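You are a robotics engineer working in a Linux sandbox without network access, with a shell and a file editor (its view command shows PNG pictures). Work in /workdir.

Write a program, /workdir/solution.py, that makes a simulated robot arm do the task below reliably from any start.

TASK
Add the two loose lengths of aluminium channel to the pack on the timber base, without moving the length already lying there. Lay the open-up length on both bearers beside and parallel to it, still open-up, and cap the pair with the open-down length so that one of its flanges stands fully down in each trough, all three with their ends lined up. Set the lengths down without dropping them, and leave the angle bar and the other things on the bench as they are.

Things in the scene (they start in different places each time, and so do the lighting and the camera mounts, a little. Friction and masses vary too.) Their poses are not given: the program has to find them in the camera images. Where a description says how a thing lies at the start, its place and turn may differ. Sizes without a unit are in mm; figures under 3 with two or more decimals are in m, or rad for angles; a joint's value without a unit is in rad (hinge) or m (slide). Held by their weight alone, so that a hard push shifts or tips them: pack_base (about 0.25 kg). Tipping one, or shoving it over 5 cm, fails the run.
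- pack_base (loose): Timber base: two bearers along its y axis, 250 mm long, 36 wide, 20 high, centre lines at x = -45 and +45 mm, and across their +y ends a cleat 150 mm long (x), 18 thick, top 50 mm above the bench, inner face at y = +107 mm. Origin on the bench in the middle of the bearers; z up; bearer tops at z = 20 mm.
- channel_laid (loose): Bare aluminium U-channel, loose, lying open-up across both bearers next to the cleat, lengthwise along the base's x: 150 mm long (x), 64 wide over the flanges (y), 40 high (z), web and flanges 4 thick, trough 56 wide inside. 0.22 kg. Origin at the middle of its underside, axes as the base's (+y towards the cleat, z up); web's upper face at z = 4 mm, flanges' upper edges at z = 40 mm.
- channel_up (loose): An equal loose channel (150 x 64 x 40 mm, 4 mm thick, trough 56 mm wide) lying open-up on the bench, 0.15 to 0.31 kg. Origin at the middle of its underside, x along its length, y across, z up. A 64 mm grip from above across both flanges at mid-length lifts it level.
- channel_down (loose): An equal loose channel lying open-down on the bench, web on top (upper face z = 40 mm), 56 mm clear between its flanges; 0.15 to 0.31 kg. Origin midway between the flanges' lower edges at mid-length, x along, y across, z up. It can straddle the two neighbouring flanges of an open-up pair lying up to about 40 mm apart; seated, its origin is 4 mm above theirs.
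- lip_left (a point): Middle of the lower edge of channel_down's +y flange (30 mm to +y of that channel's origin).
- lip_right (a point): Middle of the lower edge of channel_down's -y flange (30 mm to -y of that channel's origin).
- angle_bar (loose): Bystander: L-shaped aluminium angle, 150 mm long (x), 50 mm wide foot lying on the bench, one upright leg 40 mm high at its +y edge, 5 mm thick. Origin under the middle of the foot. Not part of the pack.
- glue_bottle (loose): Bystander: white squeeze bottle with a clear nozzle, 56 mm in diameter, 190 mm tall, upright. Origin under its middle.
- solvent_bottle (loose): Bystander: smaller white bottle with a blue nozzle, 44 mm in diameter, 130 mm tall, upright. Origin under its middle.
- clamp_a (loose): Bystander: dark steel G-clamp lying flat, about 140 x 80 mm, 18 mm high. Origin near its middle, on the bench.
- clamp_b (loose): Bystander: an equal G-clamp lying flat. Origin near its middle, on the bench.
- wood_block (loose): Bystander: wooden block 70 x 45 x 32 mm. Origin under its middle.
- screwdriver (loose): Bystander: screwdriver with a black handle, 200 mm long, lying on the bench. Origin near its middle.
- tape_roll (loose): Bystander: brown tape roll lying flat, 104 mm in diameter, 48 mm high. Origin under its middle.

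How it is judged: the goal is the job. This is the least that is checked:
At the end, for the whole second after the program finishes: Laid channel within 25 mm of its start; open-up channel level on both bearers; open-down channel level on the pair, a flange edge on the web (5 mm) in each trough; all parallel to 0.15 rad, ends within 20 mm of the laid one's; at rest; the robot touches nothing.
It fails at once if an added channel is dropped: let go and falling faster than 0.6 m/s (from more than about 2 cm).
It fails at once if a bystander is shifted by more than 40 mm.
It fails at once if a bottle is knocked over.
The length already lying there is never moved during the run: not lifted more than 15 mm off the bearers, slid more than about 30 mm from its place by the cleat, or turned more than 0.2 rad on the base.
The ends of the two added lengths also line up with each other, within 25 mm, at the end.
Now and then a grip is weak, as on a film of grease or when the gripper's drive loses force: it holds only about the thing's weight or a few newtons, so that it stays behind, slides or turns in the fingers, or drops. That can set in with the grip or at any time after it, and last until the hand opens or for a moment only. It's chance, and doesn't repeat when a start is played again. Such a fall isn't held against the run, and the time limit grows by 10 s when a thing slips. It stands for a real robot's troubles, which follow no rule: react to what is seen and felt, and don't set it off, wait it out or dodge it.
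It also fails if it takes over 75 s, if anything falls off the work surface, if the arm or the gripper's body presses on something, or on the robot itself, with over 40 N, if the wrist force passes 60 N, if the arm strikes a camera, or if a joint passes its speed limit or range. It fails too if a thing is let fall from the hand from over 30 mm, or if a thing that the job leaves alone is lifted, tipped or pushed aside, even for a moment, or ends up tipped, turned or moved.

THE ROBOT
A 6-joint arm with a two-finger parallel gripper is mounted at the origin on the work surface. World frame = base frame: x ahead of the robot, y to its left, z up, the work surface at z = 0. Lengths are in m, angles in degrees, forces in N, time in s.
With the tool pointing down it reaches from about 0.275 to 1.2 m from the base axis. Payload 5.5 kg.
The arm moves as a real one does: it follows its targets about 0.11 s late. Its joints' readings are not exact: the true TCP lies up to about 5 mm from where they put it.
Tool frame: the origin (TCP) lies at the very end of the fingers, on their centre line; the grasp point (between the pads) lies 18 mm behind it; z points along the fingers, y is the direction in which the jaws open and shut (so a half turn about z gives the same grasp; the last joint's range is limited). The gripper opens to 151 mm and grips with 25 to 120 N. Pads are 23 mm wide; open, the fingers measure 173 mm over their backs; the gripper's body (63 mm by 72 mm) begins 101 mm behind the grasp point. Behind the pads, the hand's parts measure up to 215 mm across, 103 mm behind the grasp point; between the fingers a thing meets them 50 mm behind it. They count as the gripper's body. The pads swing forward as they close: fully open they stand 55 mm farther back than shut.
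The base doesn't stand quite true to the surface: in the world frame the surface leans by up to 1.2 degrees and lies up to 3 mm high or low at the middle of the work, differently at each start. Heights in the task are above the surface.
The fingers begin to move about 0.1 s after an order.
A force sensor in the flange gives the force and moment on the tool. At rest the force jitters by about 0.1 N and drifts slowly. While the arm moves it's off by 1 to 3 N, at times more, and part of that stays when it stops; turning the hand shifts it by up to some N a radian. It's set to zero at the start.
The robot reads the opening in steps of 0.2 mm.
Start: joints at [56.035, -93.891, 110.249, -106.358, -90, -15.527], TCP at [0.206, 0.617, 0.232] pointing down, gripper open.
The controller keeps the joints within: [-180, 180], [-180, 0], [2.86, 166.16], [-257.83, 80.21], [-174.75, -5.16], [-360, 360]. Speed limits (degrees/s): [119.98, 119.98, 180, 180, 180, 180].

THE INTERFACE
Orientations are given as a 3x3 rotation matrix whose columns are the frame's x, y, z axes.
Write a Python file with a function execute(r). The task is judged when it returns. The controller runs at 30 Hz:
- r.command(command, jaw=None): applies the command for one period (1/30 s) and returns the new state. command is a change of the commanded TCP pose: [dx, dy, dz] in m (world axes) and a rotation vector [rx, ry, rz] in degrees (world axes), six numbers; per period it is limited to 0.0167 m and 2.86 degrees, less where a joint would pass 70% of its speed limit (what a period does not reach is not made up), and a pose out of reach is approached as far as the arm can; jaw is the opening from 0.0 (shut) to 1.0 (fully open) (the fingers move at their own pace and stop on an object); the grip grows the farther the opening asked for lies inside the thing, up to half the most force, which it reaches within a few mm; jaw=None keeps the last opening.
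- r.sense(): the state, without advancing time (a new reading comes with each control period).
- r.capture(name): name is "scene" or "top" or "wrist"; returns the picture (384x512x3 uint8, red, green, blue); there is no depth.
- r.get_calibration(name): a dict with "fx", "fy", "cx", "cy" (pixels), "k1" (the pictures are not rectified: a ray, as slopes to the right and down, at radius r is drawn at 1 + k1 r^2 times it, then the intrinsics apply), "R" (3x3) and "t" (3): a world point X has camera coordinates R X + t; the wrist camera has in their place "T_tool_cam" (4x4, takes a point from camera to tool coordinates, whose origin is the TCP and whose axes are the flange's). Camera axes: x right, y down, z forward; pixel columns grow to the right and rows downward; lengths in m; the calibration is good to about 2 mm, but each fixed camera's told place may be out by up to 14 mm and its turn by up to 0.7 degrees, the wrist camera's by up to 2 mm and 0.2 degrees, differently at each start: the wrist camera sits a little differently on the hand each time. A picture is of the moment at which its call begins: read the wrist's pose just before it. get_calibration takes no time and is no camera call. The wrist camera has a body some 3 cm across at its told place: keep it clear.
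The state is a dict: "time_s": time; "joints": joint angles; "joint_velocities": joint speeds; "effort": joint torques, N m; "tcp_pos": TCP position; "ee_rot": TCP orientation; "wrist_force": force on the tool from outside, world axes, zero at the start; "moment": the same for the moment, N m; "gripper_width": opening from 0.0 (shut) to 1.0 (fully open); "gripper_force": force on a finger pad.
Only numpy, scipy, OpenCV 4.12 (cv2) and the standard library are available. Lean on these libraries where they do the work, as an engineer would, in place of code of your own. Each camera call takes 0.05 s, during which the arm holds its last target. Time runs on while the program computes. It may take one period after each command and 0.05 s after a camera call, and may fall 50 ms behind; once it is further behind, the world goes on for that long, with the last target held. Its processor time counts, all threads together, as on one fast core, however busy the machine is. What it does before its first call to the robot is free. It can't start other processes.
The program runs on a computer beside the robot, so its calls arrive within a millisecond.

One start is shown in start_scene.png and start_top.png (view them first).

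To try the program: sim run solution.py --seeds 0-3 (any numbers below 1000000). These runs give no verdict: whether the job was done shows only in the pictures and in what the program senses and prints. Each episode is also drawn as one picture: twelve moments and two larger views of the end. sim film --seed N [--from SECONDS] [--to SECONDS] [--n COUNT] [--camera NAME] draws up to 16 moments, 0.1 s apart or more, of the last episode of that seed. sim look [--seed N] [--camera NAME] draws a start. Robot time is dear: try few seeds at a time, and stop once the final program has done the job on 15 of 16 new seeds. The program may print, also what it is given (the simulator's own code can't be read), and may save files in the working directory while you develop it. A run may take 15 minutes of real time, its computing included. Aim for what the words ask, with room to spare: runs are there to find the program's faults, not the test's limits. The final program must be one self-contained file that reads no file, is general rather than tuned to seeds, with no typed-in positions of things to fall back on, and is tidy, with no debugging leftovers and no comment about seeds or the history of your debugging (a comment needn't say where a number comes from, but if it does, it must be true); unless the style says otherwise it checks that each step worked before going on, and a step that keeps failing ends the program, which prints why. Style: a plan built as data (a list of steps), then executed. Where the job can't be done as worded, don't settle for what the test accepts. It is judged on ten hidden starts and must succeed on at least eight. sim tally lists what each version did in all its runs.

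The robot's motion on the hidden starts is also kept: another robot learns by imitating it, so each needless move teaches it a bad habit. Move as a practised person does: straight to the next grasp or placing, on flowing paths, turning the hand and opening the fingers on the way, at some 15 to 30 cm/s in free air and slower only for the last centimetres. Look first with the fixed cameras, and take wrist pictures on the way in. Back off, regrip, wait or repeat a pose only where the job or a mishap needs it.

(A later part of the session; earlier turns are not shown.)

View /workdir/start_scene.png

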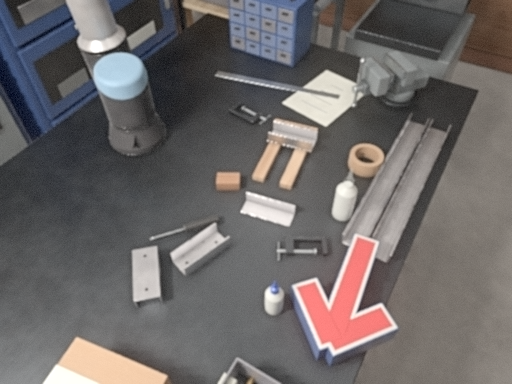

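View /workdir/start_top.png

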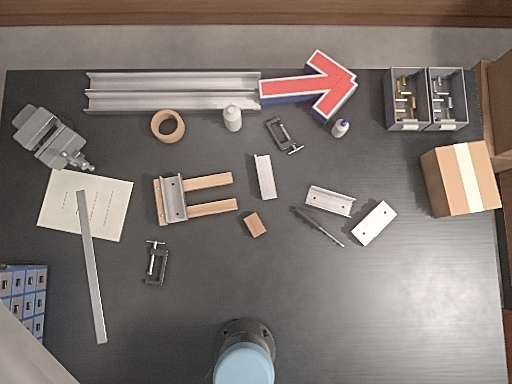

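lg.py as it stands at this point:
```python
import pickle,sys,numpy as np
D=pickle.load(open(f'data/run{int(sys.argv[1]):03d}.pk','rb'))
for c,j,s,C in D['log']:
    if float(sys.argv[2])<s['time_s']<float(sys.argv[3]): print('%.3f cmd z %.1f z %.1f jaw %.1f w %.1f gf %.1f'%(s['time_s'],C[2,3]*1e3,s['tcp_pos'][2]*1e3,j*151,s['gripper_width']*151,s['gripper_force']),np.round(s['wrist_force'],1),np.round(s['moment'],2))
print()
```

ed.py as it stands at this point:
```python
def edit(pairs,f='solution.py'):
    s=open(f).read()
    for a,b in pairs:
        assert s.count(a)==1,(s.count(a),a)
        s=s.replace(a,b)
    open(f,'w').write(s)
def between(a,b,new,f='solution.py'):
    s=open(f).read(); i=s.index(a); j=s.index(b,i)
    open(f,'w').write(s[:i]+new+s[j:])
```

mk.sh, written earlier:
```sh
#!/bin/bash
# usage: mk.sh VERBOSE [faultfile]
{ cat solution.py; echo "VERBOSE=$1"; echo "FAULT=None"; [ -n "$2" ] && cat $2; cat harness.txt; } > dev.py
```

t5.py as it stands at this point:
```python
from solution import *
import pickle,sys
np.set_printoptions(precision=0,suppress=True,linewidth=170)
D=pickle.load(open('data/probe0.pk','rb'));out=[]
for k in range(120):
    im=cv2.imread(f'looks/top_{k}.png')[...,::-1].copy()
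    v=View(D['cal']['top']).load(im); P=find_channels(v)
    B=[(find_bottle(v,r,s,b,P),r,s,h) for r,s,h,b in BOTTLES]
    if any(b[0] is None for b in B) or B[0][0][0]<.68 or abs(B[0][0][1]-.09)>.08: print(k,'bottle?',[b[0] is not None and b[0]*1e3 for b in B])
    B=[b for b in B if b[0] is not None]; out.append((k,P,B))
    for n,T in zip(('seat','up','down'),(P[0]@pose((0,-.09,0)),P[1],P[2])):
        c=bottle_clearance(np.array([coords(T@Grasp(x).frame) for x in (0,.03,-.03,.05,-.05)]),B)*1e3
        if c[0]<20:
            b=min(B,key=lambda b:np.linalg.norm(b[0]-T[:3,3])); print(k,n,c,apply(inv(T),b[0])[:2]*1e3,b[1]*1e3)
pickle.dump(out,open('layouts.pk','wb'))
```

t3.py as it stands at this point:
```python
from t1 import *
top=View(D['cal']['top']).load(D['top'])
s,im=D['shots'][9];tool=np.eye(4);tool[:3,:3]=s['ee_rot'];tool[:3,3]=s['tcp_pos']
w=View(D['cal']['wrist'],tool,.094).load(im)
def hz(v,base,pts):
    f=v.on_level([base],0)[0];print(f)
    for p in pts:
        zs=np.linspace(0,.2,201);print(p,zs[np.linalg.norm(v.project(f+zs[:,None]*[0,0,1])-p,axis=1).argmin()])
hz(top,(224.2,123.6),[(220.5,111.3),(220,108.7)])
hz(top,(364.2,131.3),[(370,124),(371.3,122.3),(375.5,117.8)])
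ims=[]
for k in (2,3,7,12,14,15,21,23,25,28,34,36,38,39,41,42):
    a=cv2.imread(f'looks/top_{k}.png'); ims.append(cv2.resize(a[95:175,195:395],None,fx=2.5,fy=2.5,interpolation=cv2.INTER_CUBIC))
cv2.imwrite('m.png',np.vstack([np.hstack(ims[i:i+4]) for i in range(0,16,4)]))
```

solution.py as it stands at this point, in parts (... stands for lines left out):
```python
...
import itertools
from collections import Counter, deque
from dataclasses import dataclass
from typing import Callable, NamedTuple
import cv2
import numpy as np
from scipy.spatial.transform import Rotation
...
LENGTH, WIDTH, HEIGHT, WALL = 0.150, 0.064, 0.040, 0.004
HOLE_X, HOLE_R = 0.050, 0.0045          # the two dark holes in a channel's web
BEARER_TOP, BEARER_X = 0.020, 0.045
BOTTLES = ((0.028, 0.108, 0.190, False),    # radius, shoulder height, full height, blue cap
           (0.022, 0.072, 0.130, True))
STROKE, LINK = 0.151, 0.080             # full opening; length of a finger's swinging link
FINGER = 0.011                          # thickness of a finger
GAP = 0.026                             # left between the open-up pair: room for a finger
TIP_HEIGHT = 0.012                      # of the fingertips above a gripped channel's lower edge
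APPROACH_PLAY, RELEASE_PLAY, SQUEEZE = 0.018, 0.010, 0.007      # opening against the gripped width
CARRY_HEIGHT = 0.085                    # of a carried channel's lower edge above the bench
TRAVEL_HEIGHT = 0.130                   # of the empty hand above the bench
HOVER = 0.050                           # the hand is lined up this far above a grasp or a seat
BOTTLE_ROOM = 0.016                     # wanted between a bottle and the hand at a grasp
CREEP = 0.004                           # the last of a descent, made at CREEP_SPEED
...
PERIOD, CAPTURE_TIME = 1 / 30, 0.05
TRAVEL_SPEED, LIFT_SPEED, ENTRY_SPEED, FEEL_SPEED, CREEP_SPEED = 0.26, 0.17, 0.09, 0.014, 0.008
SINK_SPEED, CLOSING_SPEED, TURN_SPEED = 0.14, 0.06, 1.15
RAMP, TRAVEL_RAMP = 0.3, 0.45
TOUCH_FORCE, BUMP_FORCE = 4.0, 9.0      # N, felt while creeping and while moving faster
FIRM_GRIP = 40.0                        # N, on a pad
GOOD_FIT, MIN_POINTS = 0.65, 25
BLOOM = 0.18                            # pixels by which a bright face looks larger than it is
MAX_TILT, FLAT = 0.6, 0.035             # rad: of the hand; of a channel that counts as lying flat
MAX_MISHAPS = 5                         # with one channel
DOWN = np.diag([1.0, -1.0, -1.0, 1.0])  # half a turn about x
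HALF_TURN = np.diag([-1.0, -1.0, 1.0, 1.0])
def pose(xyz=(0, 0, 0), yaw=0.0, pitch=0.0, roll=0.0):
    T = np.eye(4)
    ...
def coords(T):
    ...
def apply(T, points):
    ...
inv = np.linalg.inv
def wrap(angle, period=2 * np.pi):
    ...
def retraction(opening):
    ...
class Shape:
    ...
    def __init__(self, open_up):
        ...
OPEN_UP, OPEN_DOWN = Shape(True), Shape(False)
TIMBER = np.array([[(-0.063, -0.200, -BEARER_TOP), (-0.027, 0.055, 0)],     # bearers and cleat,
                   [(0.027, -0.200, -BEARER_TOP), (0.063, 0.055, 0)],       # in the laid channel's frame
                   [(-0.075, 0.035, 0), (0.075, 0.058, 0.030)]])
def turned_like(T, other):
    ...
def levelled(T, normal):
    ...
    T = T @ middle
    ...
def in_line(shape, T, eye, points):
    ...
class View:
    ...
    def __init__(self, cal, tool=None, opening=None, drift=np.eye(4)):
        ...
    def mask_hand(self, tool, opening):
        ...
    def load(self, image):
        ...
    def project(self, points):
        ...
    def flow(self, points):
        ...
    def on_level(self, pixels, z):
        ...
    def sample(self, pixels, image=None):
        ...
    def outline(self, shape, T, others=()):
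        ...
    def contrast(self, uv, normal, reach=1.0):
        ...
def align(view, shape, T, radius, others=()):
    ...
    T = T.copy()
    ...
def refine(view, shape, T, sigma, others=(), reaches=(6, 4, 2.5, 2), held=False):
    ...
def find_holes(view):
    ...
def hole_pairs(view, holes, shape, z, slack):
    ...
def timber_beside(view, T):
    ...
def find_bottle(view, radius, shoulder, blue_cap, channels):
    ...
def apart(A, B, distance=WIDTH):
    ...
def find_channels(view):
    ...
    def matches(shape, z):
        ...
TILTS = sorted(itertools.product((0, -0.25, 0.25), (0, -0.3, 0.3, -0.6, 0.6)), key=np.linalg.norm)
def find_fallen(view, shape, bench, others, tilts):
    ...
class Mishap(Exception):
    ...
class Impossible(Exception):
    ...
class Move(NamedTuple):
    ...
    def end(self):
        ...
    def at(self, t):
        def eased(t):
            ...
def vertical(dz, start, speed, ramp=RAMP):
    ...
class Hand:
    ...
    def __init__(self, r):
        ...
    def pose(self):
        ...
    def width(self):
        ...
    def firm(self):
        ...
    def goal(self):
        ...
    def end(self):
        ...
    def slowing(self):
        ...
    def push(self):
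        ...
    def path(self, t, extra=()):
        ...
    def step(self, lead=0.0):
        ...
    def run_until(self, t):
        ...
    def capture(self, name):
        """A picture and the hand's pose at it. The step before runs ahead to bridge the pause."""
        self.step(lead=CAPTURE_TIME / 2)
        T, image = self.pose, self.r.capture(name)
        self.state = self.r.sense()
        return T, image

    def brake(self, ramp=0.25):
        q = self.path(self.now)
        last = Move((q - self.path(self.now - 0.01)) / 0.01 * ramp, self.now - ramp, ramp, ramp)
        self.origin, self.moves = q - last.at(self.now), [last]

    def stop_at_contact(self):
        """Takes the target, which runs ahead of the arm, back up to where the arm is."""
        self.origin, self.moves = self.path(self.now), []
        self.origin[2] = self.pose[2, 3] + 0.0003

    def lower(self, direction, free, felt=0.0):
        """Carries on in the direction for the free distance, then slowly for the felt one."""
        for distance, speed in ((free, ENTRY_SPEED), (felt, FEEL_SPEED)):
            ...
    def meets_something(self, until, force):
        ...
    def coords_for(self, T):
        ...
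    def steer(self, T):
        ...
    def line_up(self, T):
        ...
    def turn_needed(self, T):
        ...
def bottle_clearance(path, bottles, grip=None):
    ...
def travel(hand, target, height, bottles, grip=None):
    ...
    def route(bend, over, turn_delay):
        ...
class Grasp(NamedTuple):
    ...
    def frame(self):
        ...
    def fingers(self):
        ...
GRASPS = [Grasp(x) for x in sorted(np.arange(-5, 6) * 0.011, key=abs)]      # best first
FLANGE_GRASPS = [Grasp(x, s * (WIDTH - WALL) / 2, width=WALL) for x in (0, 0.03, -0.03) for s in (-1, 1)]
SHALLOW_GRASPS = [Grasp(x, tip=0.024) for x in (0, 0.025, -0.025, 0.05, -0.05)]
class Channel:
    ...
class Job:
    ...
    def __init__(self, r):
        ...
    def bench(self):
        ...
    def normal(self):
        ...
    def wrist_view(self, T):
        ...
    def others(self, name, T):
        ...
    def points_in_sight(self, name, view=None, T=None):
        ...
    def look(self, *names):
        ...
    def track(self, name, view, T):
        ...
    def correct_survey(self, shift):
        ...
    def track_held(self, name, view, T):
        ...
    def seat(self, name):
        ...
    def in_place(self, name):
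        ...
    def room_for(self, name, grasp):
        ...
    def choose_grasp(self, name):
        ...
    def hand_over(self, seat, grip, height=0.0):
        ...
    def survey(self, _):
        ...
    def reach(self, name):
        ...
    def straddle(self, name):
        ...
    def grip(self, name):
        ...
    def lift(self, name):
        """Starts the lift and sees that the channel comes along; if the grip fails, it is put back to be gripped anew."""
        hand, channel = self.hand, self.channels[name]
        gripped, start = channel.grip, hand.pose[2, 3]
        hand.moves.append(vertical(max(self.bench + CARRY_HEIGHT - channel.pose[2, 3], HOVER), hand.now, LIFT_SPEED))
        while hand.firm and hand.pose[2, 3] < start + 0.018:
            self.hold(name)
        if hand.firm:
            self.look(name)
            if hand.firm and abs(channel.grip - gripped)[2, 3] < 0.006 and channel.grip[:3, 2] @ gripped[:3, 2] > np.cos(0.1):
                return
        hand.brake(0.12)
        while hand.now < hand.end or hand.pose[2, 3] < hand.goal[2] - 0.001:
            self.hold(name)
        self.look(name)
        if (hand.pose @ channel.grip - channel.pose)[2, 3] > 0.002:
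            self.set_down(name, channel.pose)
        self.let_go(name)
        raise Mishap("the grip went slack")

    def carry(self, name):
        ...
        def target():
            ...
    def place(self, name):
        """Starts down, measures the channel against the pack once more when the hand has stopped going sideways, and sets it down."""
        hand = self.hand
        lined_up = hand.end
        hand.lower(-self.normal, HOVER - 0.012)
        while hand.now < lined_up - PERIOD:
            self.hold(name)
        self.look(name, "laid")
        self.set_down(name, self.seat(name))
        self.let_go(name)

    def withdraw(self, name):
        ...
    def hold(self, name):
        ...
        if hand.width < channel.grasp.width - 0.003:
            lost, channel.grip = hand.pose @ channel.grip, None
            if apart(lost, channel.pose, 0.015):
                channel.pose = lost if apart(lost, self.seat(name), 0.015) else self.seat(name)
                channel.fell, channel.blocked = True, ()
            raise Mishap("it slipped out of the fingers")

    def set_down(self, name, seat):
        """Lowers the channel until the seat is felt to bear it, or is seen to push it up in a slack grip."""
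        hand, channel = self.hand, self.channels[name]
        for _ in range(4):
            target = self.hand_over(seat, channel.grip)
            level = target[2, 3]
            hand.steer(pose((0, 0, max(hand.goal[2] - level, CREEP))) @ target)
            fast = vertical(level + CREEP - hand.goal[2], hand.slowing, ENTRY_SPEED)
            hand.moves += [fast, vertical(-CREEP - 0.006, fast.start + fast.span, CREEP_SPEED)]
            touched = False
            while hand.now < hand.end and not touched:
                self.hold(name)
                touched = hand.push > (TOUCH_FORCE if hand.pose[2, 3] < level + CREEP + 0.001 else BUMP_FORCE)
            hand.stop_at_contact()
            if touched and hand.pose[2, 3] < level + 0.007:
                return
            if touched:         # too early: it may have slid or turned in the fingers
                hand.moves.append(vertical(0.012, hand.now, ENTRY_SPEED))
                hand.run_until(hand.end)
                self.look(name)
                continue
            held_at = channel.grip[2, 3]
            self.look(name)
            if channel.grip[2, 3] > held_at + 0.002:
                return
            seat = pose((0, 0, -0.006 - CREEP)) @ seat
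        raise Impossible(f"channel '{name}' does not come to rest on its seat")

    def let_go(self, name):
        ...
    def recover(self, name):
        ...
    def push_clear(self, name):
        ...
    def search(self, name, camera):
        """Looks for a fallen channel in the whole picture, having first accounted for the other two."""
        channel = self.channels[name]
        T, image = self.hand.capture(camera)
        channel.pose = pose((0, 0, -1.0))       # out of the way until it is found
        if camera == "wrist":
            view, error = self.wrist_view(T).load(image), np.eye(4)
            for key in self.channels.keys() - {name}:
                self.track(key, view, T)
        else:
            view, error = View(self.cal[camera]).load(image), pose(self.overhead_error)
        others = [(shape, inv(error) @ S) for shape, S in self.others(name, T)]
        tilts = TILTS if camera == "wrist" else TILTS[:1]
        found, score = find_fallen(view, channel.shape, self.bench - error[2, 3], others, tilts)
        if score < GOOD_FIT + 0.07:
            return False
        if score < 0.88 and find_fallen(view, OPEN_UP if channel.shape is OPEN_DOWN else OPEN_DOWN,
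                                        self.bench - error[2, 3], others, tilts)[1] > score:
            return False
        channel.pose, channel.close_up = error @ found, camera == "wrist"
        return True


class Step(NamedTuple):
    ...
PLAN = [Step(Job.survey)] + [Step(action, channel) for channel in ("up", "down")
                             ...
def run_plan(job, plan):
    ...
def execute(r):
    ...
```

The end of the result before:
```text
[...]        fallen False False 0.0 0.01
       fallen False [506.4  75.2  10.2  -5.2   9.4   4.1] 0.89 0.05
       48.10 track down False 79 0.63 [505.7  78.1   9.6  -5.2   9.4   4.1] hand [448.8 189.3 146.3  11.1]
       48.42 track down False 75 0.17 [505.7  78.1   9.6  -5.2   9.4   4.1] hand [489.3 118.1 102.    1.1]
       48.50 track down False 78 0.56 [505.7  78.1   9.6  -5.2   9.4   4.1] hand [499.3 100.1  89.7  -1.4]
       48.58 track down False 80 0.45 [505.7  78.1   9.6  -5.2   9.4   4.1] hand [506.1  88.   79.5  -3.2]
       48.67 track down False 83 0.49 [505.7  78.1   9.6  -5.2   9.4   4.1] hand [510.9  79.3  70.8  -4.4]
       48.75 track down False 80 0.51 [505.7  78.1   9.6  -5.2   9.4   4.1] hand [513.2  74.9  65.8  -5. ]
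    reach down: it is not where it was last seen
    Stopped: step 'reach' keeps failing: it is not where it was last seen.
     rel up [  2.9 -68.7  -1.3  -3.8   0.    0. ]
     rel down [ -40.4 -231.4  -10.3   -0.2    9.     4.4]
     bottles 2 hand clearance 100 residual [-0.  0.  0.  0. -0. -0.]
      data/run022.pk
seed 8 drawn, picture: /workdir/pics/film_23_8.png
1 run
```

```bash
cd /workdir; python3 lg.py 21 14.1 15; python3 show.py 22 6
```

View /workdir/m.png

```text
14.133 cmd z 88.8 z 92.7 jaw 57.0 w 62.6 gf 64.6 [ 3.   0.3 -0.8] [ 0.13 -0.25 -0.11]
14.167 cmd z 86.2 z 91.8 jaw 57.0 w 62.6 gf 64.6 [ 3.1  0.1 -0.1] [ 0.15 -0.27 -0.12]
14.200 cmd z 83.1 z 90.3 jaw 68.0 w 62.6 gf 64.6 [ 4.5  0.5 -0.9] [ 0.15 -0.28 -0.11]
14.233 cmd z 79.8 z 88.3 jaw 68.0 w 62.6 gf 64.6 [ 5.   0.2 -0.7] [ 0.16 -0.26 -0.11]
14.267 cmd z 76.5 z 85.8 jaw 68.0 w 62.6 gf 64.6 [ 4.4 -0.1 -1.4] [ 0.17 -0.26 -0.12]
14.300 cmd z 73.3 z 82.9 jaw 68.0 w 66.4 gf 0.0 [ 4.6 -0.1  0.3] [ 0.08 -0.25 -0.11]
14.333 cmd z 70.3 z 79.9 jaw 68.0 w 67.7 gf 0.0 [ 4.5 -0.6  0.7] [ 0.05 -0.25 -0.11]
14.367 cmd z 65.0 z 76.8 jaw 68.0 w 67.9 gf 0.0 [ 4.3 -1.2  0. ] [ 0.01 -0.23 -0.12]
14.450 cmd z 59.8 z 68.6 jaw 57.0 w 67.9 gf 0.0 [ 4.1 -1.4 -1.5] [-0.13 -0.17 -0.1 ]
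14.483 cmd z 56.8 z 66.1 jaw 57.0 w 67.9 gf 0.0 [ 4.3 -1.6  1.1] [-0.12 -0.23 -0.12]
14.517 cmd z 53.9 z 63.3 jaw 57.0 w 67.9 gf 0.0 [ 4. -1.  1.] [-0.1  -0.26 -0.1 ]
14.550 cmd z 51.6 z 61.1 jaw 57.0 w 64.6 gf 46.4 [-10.6   1.8  97.8] [4.29 5.33 0.49]
```

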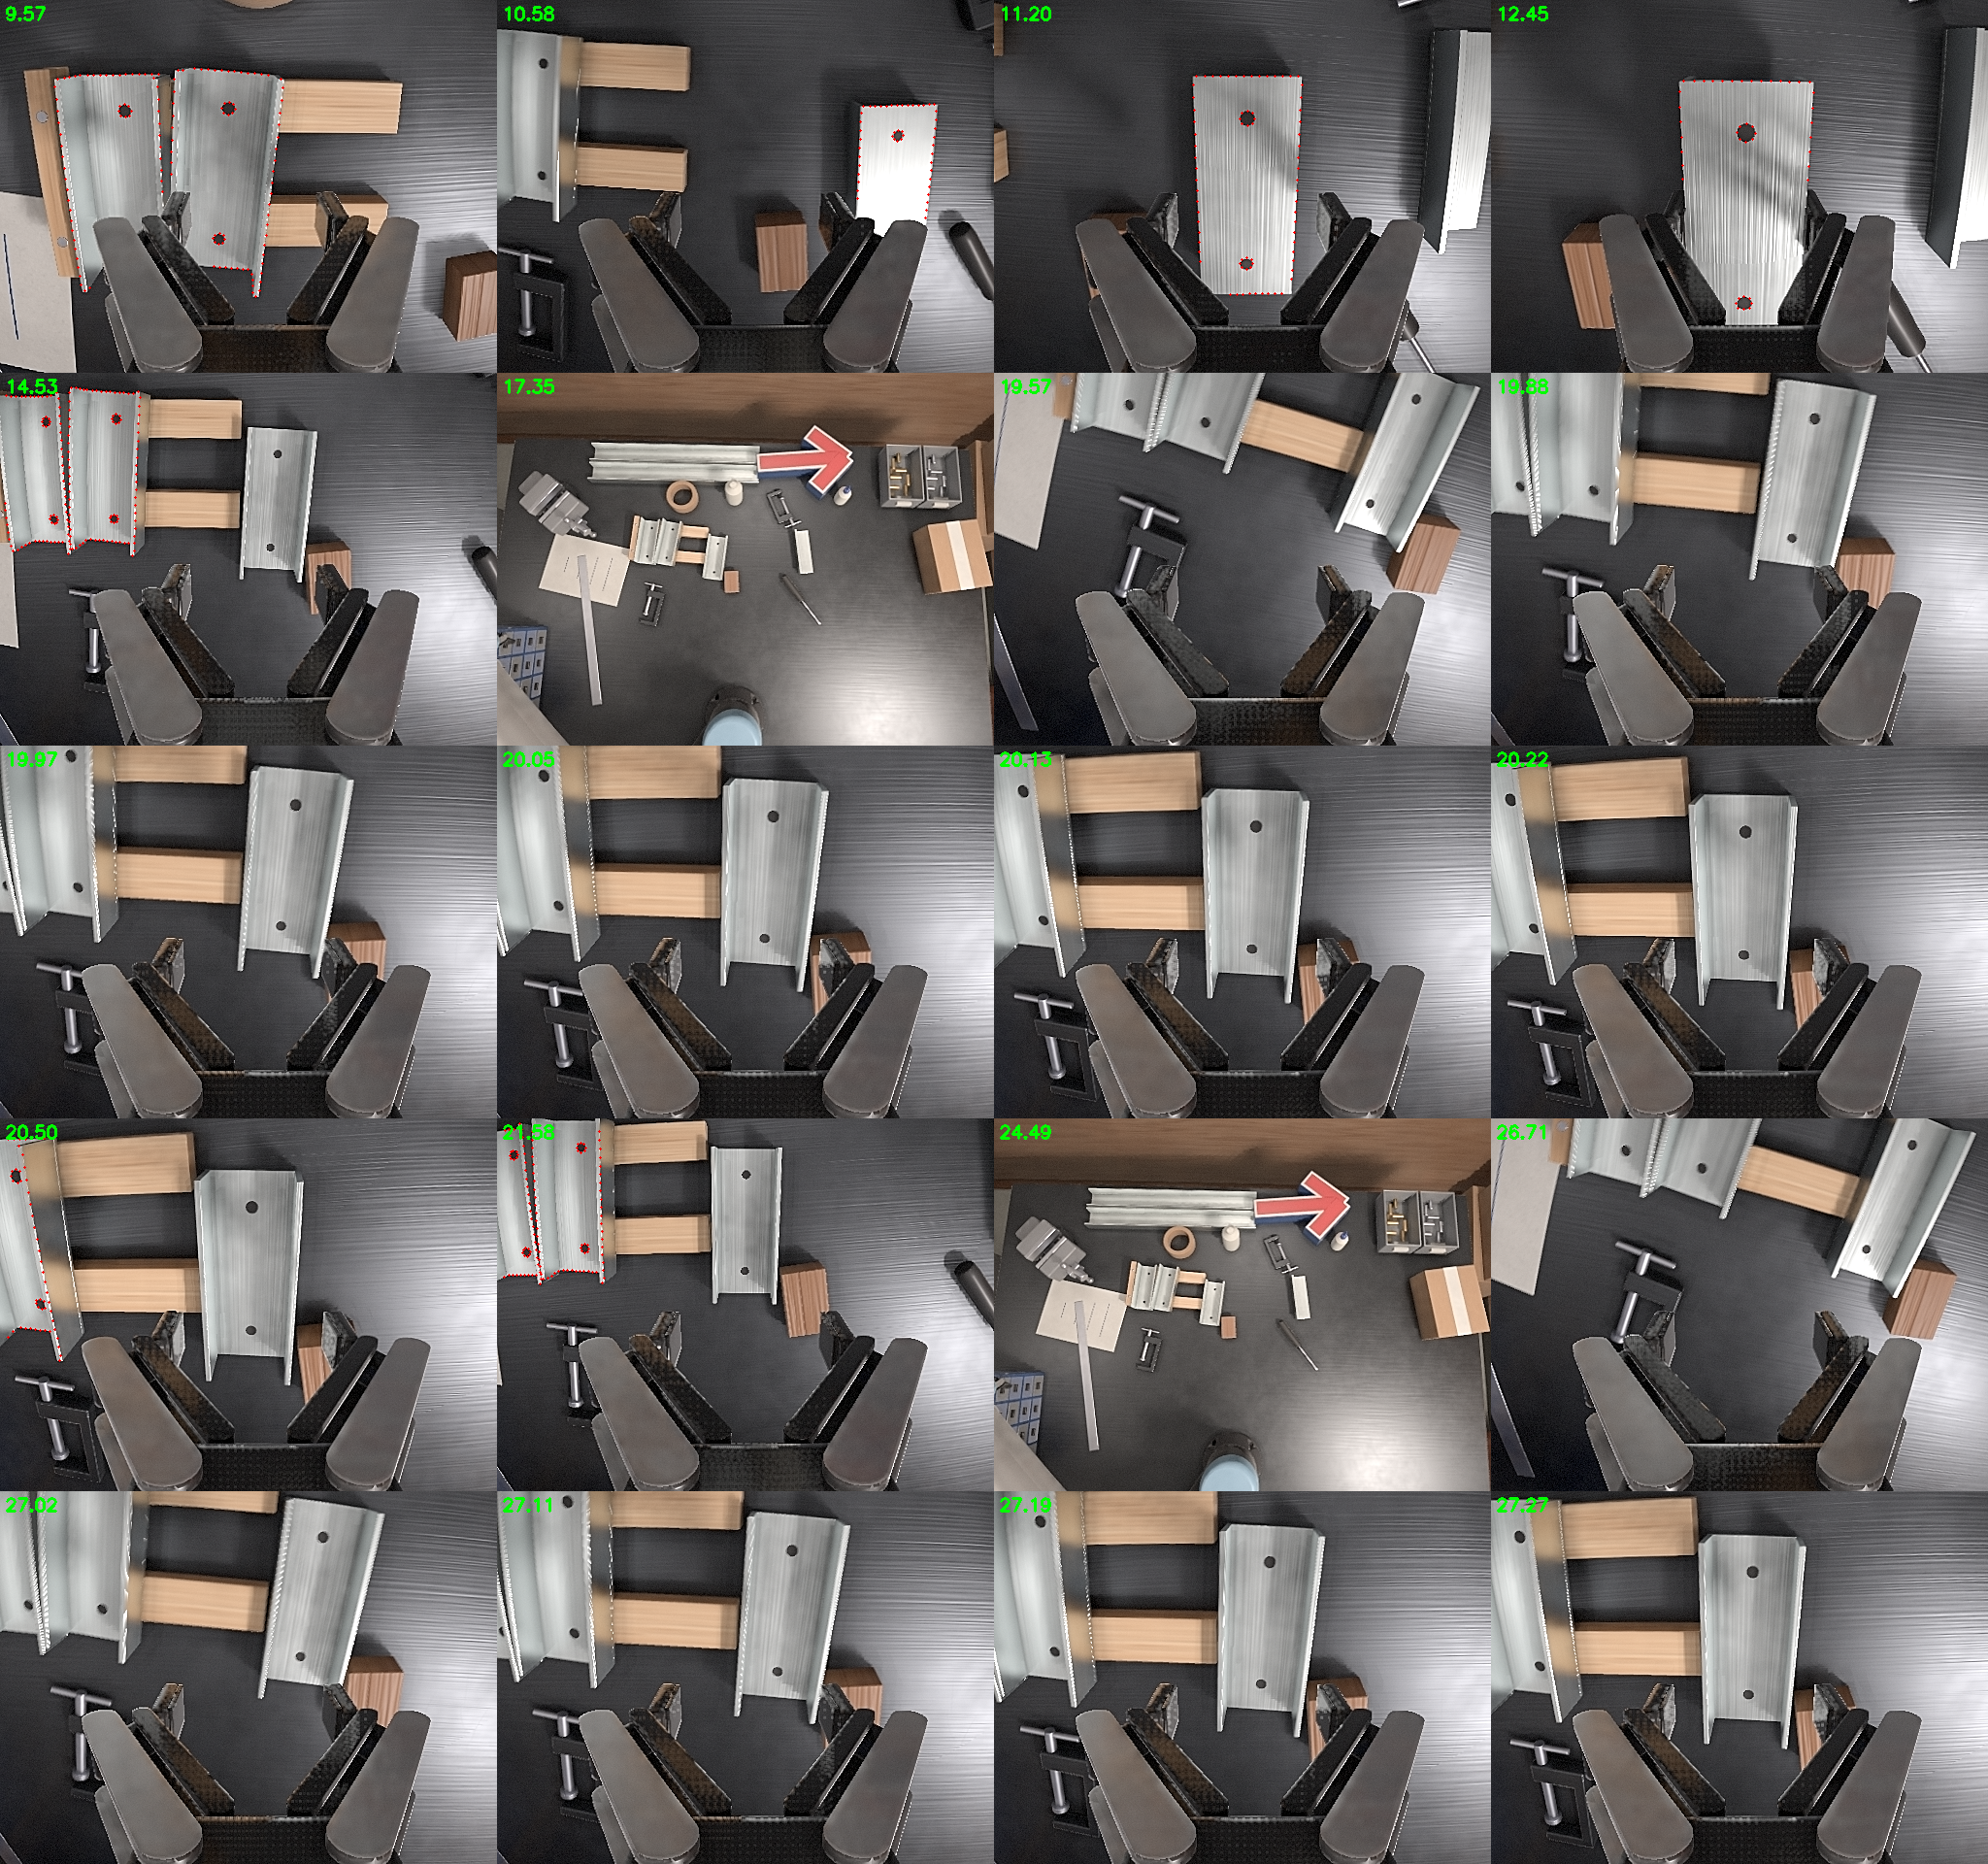

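```bash
cd /workdir; python3 - <<'E'
from ed import *
edit([
('''    def brake(self, ramp=0.25):
        q = self.path(self.now)
        last = Move((q - self.path(self.now - 0.01)) / 0.01 * ramp, self.now - ramp, ramp, ramp)
''','''    def brake(self, ramp=0.25):
        """Eases to a stop; but a descent stops at once, where the arm is."""
        q = self.path(self.now)
        speed = (q - self.path(self.now - 0.01)) / 0.01
        if speed[2] < 0:
            q[2], speed[2] = self.pose[2, 3], 0.0
        last = Move(speed * ramp, self.now - ramp, ramp, ramp)
'''),
("""        while hand.now < lined_up - PERIOD:
            self.hold(name)
        self.look(name, "laid")
""","""        firm = hand.firm
        while hand.now < lined_up - PERIOD and hand.firm >= firm:
            self.hold(name)
        if hand.firm >= firm:
            self.look(name, "laid")
        if hand.firm < firm:
            self.stop_and_look(name)
"""),
("""        hand.brake(0.12)
        while hand.now < hand.end or hand.pose[2, 3] < hand.goal[2] - 0.001:
            self.hold(name)
        self.look(name)
""","""        self.stop_and_look(name)
"""),
('''    def set_down(self, name, seat):''','''    def stop_and_look(self, name):
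        """The grip has slackened: sees how the channel now hangs before moving it any closer to anything."""
        hand = self.hand
        hand.brake(0.12)
        stopped = hand.end + 0.1
        while hand.now < stopped:
            self.hold(name)
        self.look(name)

    def set_down(self, name, seat):'''),
("""            touched = False
            while hand.now < hand.end and not touched:
""","""            touched, firm = False, hand.firm
            while hand.now < hand.end and not touched and hand.firm >= firm:
"""),
("""            hand.stop_at_contact()
            if touched and""","""            if hand.firm < firm and not touched:
                self.stop_and_look(name)
                continue
            hand.stop_at_contact()
            if touched and"""),
("        for _ in range(4):\n            target = self.hand_over(seat","        for _ in range(5):\n            target = self.hand_over(seat"),
("""        if score < GOOD_FIT + 0.07:
            return False
        if score < 0.88 and find_fallen(view, OPEN_UP if channel.shape is OPEN_DOWN else OPEN_DOWN,
                                        self.bench - error[2, 3], others, tilts)[1] > score:
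            return False
""","""        if score < 0.9:
            overturned = OPEN_UP if channel.shape is OPEN_DOWN else OPEN_DOWN
            if find_fallen(view, overturned, self.bench - error[2, 3], others, tilts)[1] > max(score, 0.85):
                raise Impossible(f"channel '{name}' has landed the wrong way up")
        if score < GOOD_FIT + 0.07:
            return False
"""),
])
E
run(){ cp f1.txt f.txt; echo "$2" >> f.txt; ./mk.sh 0 f.txt; sim run dev.py --seeds $1 ; }
run 5 "FAULT=both(make_fault('place','up',0.45,0.1),make_fault('place','down',0.15))"
run 31 "
_cg=Job.choose_grasp;_n=[0]
def _c(self,name):
    if name=='up': return FLANGE_GRASPS[0]
    _n[0]+=1
    return None if _n[0]==1 else _cg(self,name)
Job.choose_grasp=_c"
```

```text
seed 5: ran (16.62 s, 0.17 s of it while the program computed)
  peaks (forces smoothed over 0.04 s; joint_speed as a share of its limit): {'wrist_N': 10.58, 'joint_speed': 0.29}
  printed:
      FAULT place up 6.91
       contact 8.03 dF 9.7 above plan 0.4
      FAULT place down 14.54
    place down: it slipped out of the fingers
       15.26 track laid True 40 0.69 [559.  335.7  23.1  -4.5   0.    0.4] hand [555.4 291.9  83.2  -4.5]
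    Done: both channels lie in the pack.
     rel up [ -0.4 -88.3   1.5  -0.3   0.   -0. ]
     rel down [ -0.8 -32.9   5.8  -0.3   0.   -0. ]
     bottles 2 hand clearance 91 residual [ 0.  0.  0.  0. -0.  0.]
      data/run023.pk
seed 5 drawn, picture: /workdir/pics/film_24_5.png
1 run
seed 31: ran (33.07 s, 0.2 s of it while the program computed)
  peaks (forces smoothed over 0.04 s; joint_speed as a share of its limit): {'wrist_N': 9.6, 'joint_speed': 0.31}
  printed:
       contact 7.63 dF 8.1 above plan 0.2
    reach down: it lay too close to its neighbour to be gripped, and has been pushed along
       fallen False False 0.0 0.0
       fallen True False 0.0 0.0
       fallen False [ 527.3 -215.7   14.4    2.1    0.9   -1.9] 0.97 0.05
       contact 30.62 dF 7.0 above plan 1.3
    Done: both channels lie in the pack.
     rel up [  0.4 -90.7  -0.2  -0.    0.   -0. ]
     rel down [  0.1 -45.6   4.4   0.1  -0.   -0. ]
     bottles 2 hand clearance 58 residual [-0.3 -0.   0.1 -0.   0.  -0. ]
      data/run024.pk
seed 31 drawn, picture: /workdir/pics/film_25_31.png
1 run
```

```bash
cd /workdir; python3 show.py 24 2
```

View /workdir/m.png

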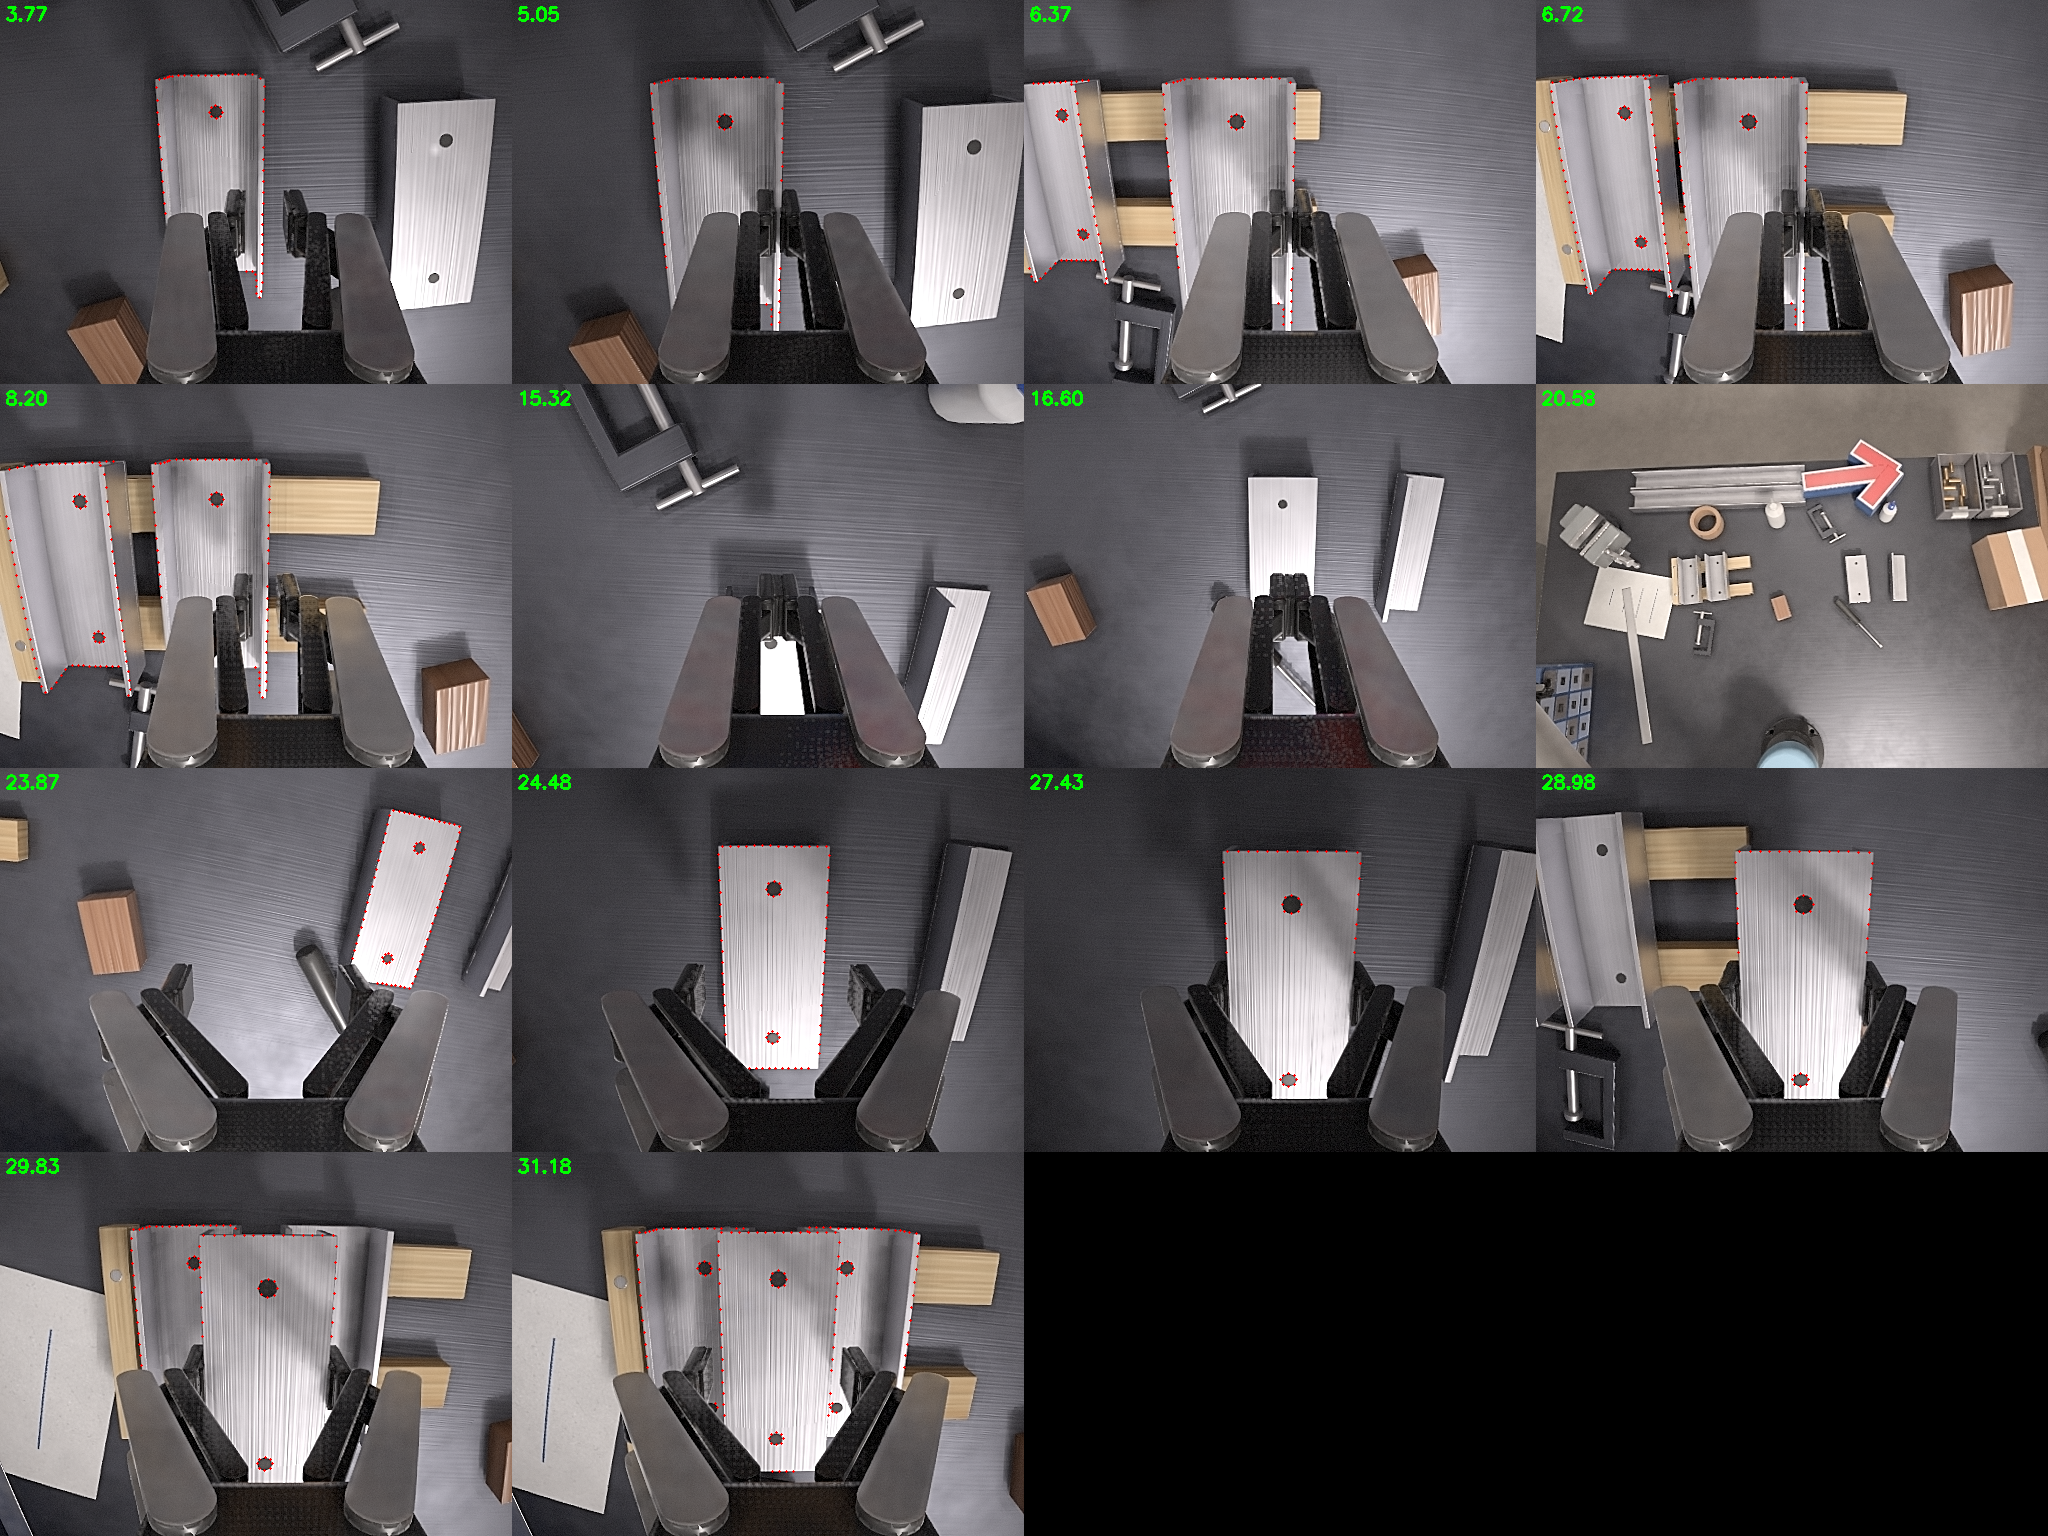

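```bash
cd /workdir; cat > t8.py <<'E'
from solution import *
import pickle
D=pickle.load(open('data/probe0.pk','rb'));rows=[]
for k,P,B in pickle.load(open('layouts.pk','rb')):
    im=cv2.imread(f'looks/top_{k}.png');v=View(D['cal']['top']).load(im[...,::-1].copy())
    g=np.hypot(cv2.Sobel(v.smooth,5,1,0),cv2.Sobel(v.smooth,5,0,1))
    for T in P[1:]:
        e=0
        for s in(-1,1):
            pts=apply(T,[(x,s*y,.03) for x in np.linspace(-.016,.016,9) for y in np.linspace(.052,.064,5)])
            e=max(e,np.percentile(v.sample(v.project(pts)[None],g),90))
        xs,ys=np.meshgrid(np.linspace(-.1,.1,250),np.linspace(-.1,.1,250))
        a=v.sample(v.project(apply(T,np.dstack([xs,ys,xs*0+.02]))),im)
        for s in(-1,1): cv2.rectangle(a,(110,int(125+s*41*1.25)),(140,int(125+s*52*1.25)),(0,0,255))
        cv2.putText(a,f'{k} {e:.0f}',(3,15),0,.5,(0,255,0));rows.append((e,a))
rows.sort(key=lambda r:-r[0]);ims=[r[1] for r in rows[:40]]
cv2.imwrite('m.png',np.vstack([np.hstack(ims[i:i+8]) for i in range(0,40,8)]))
E
python3 t8.py
```

View /workdir/m.png

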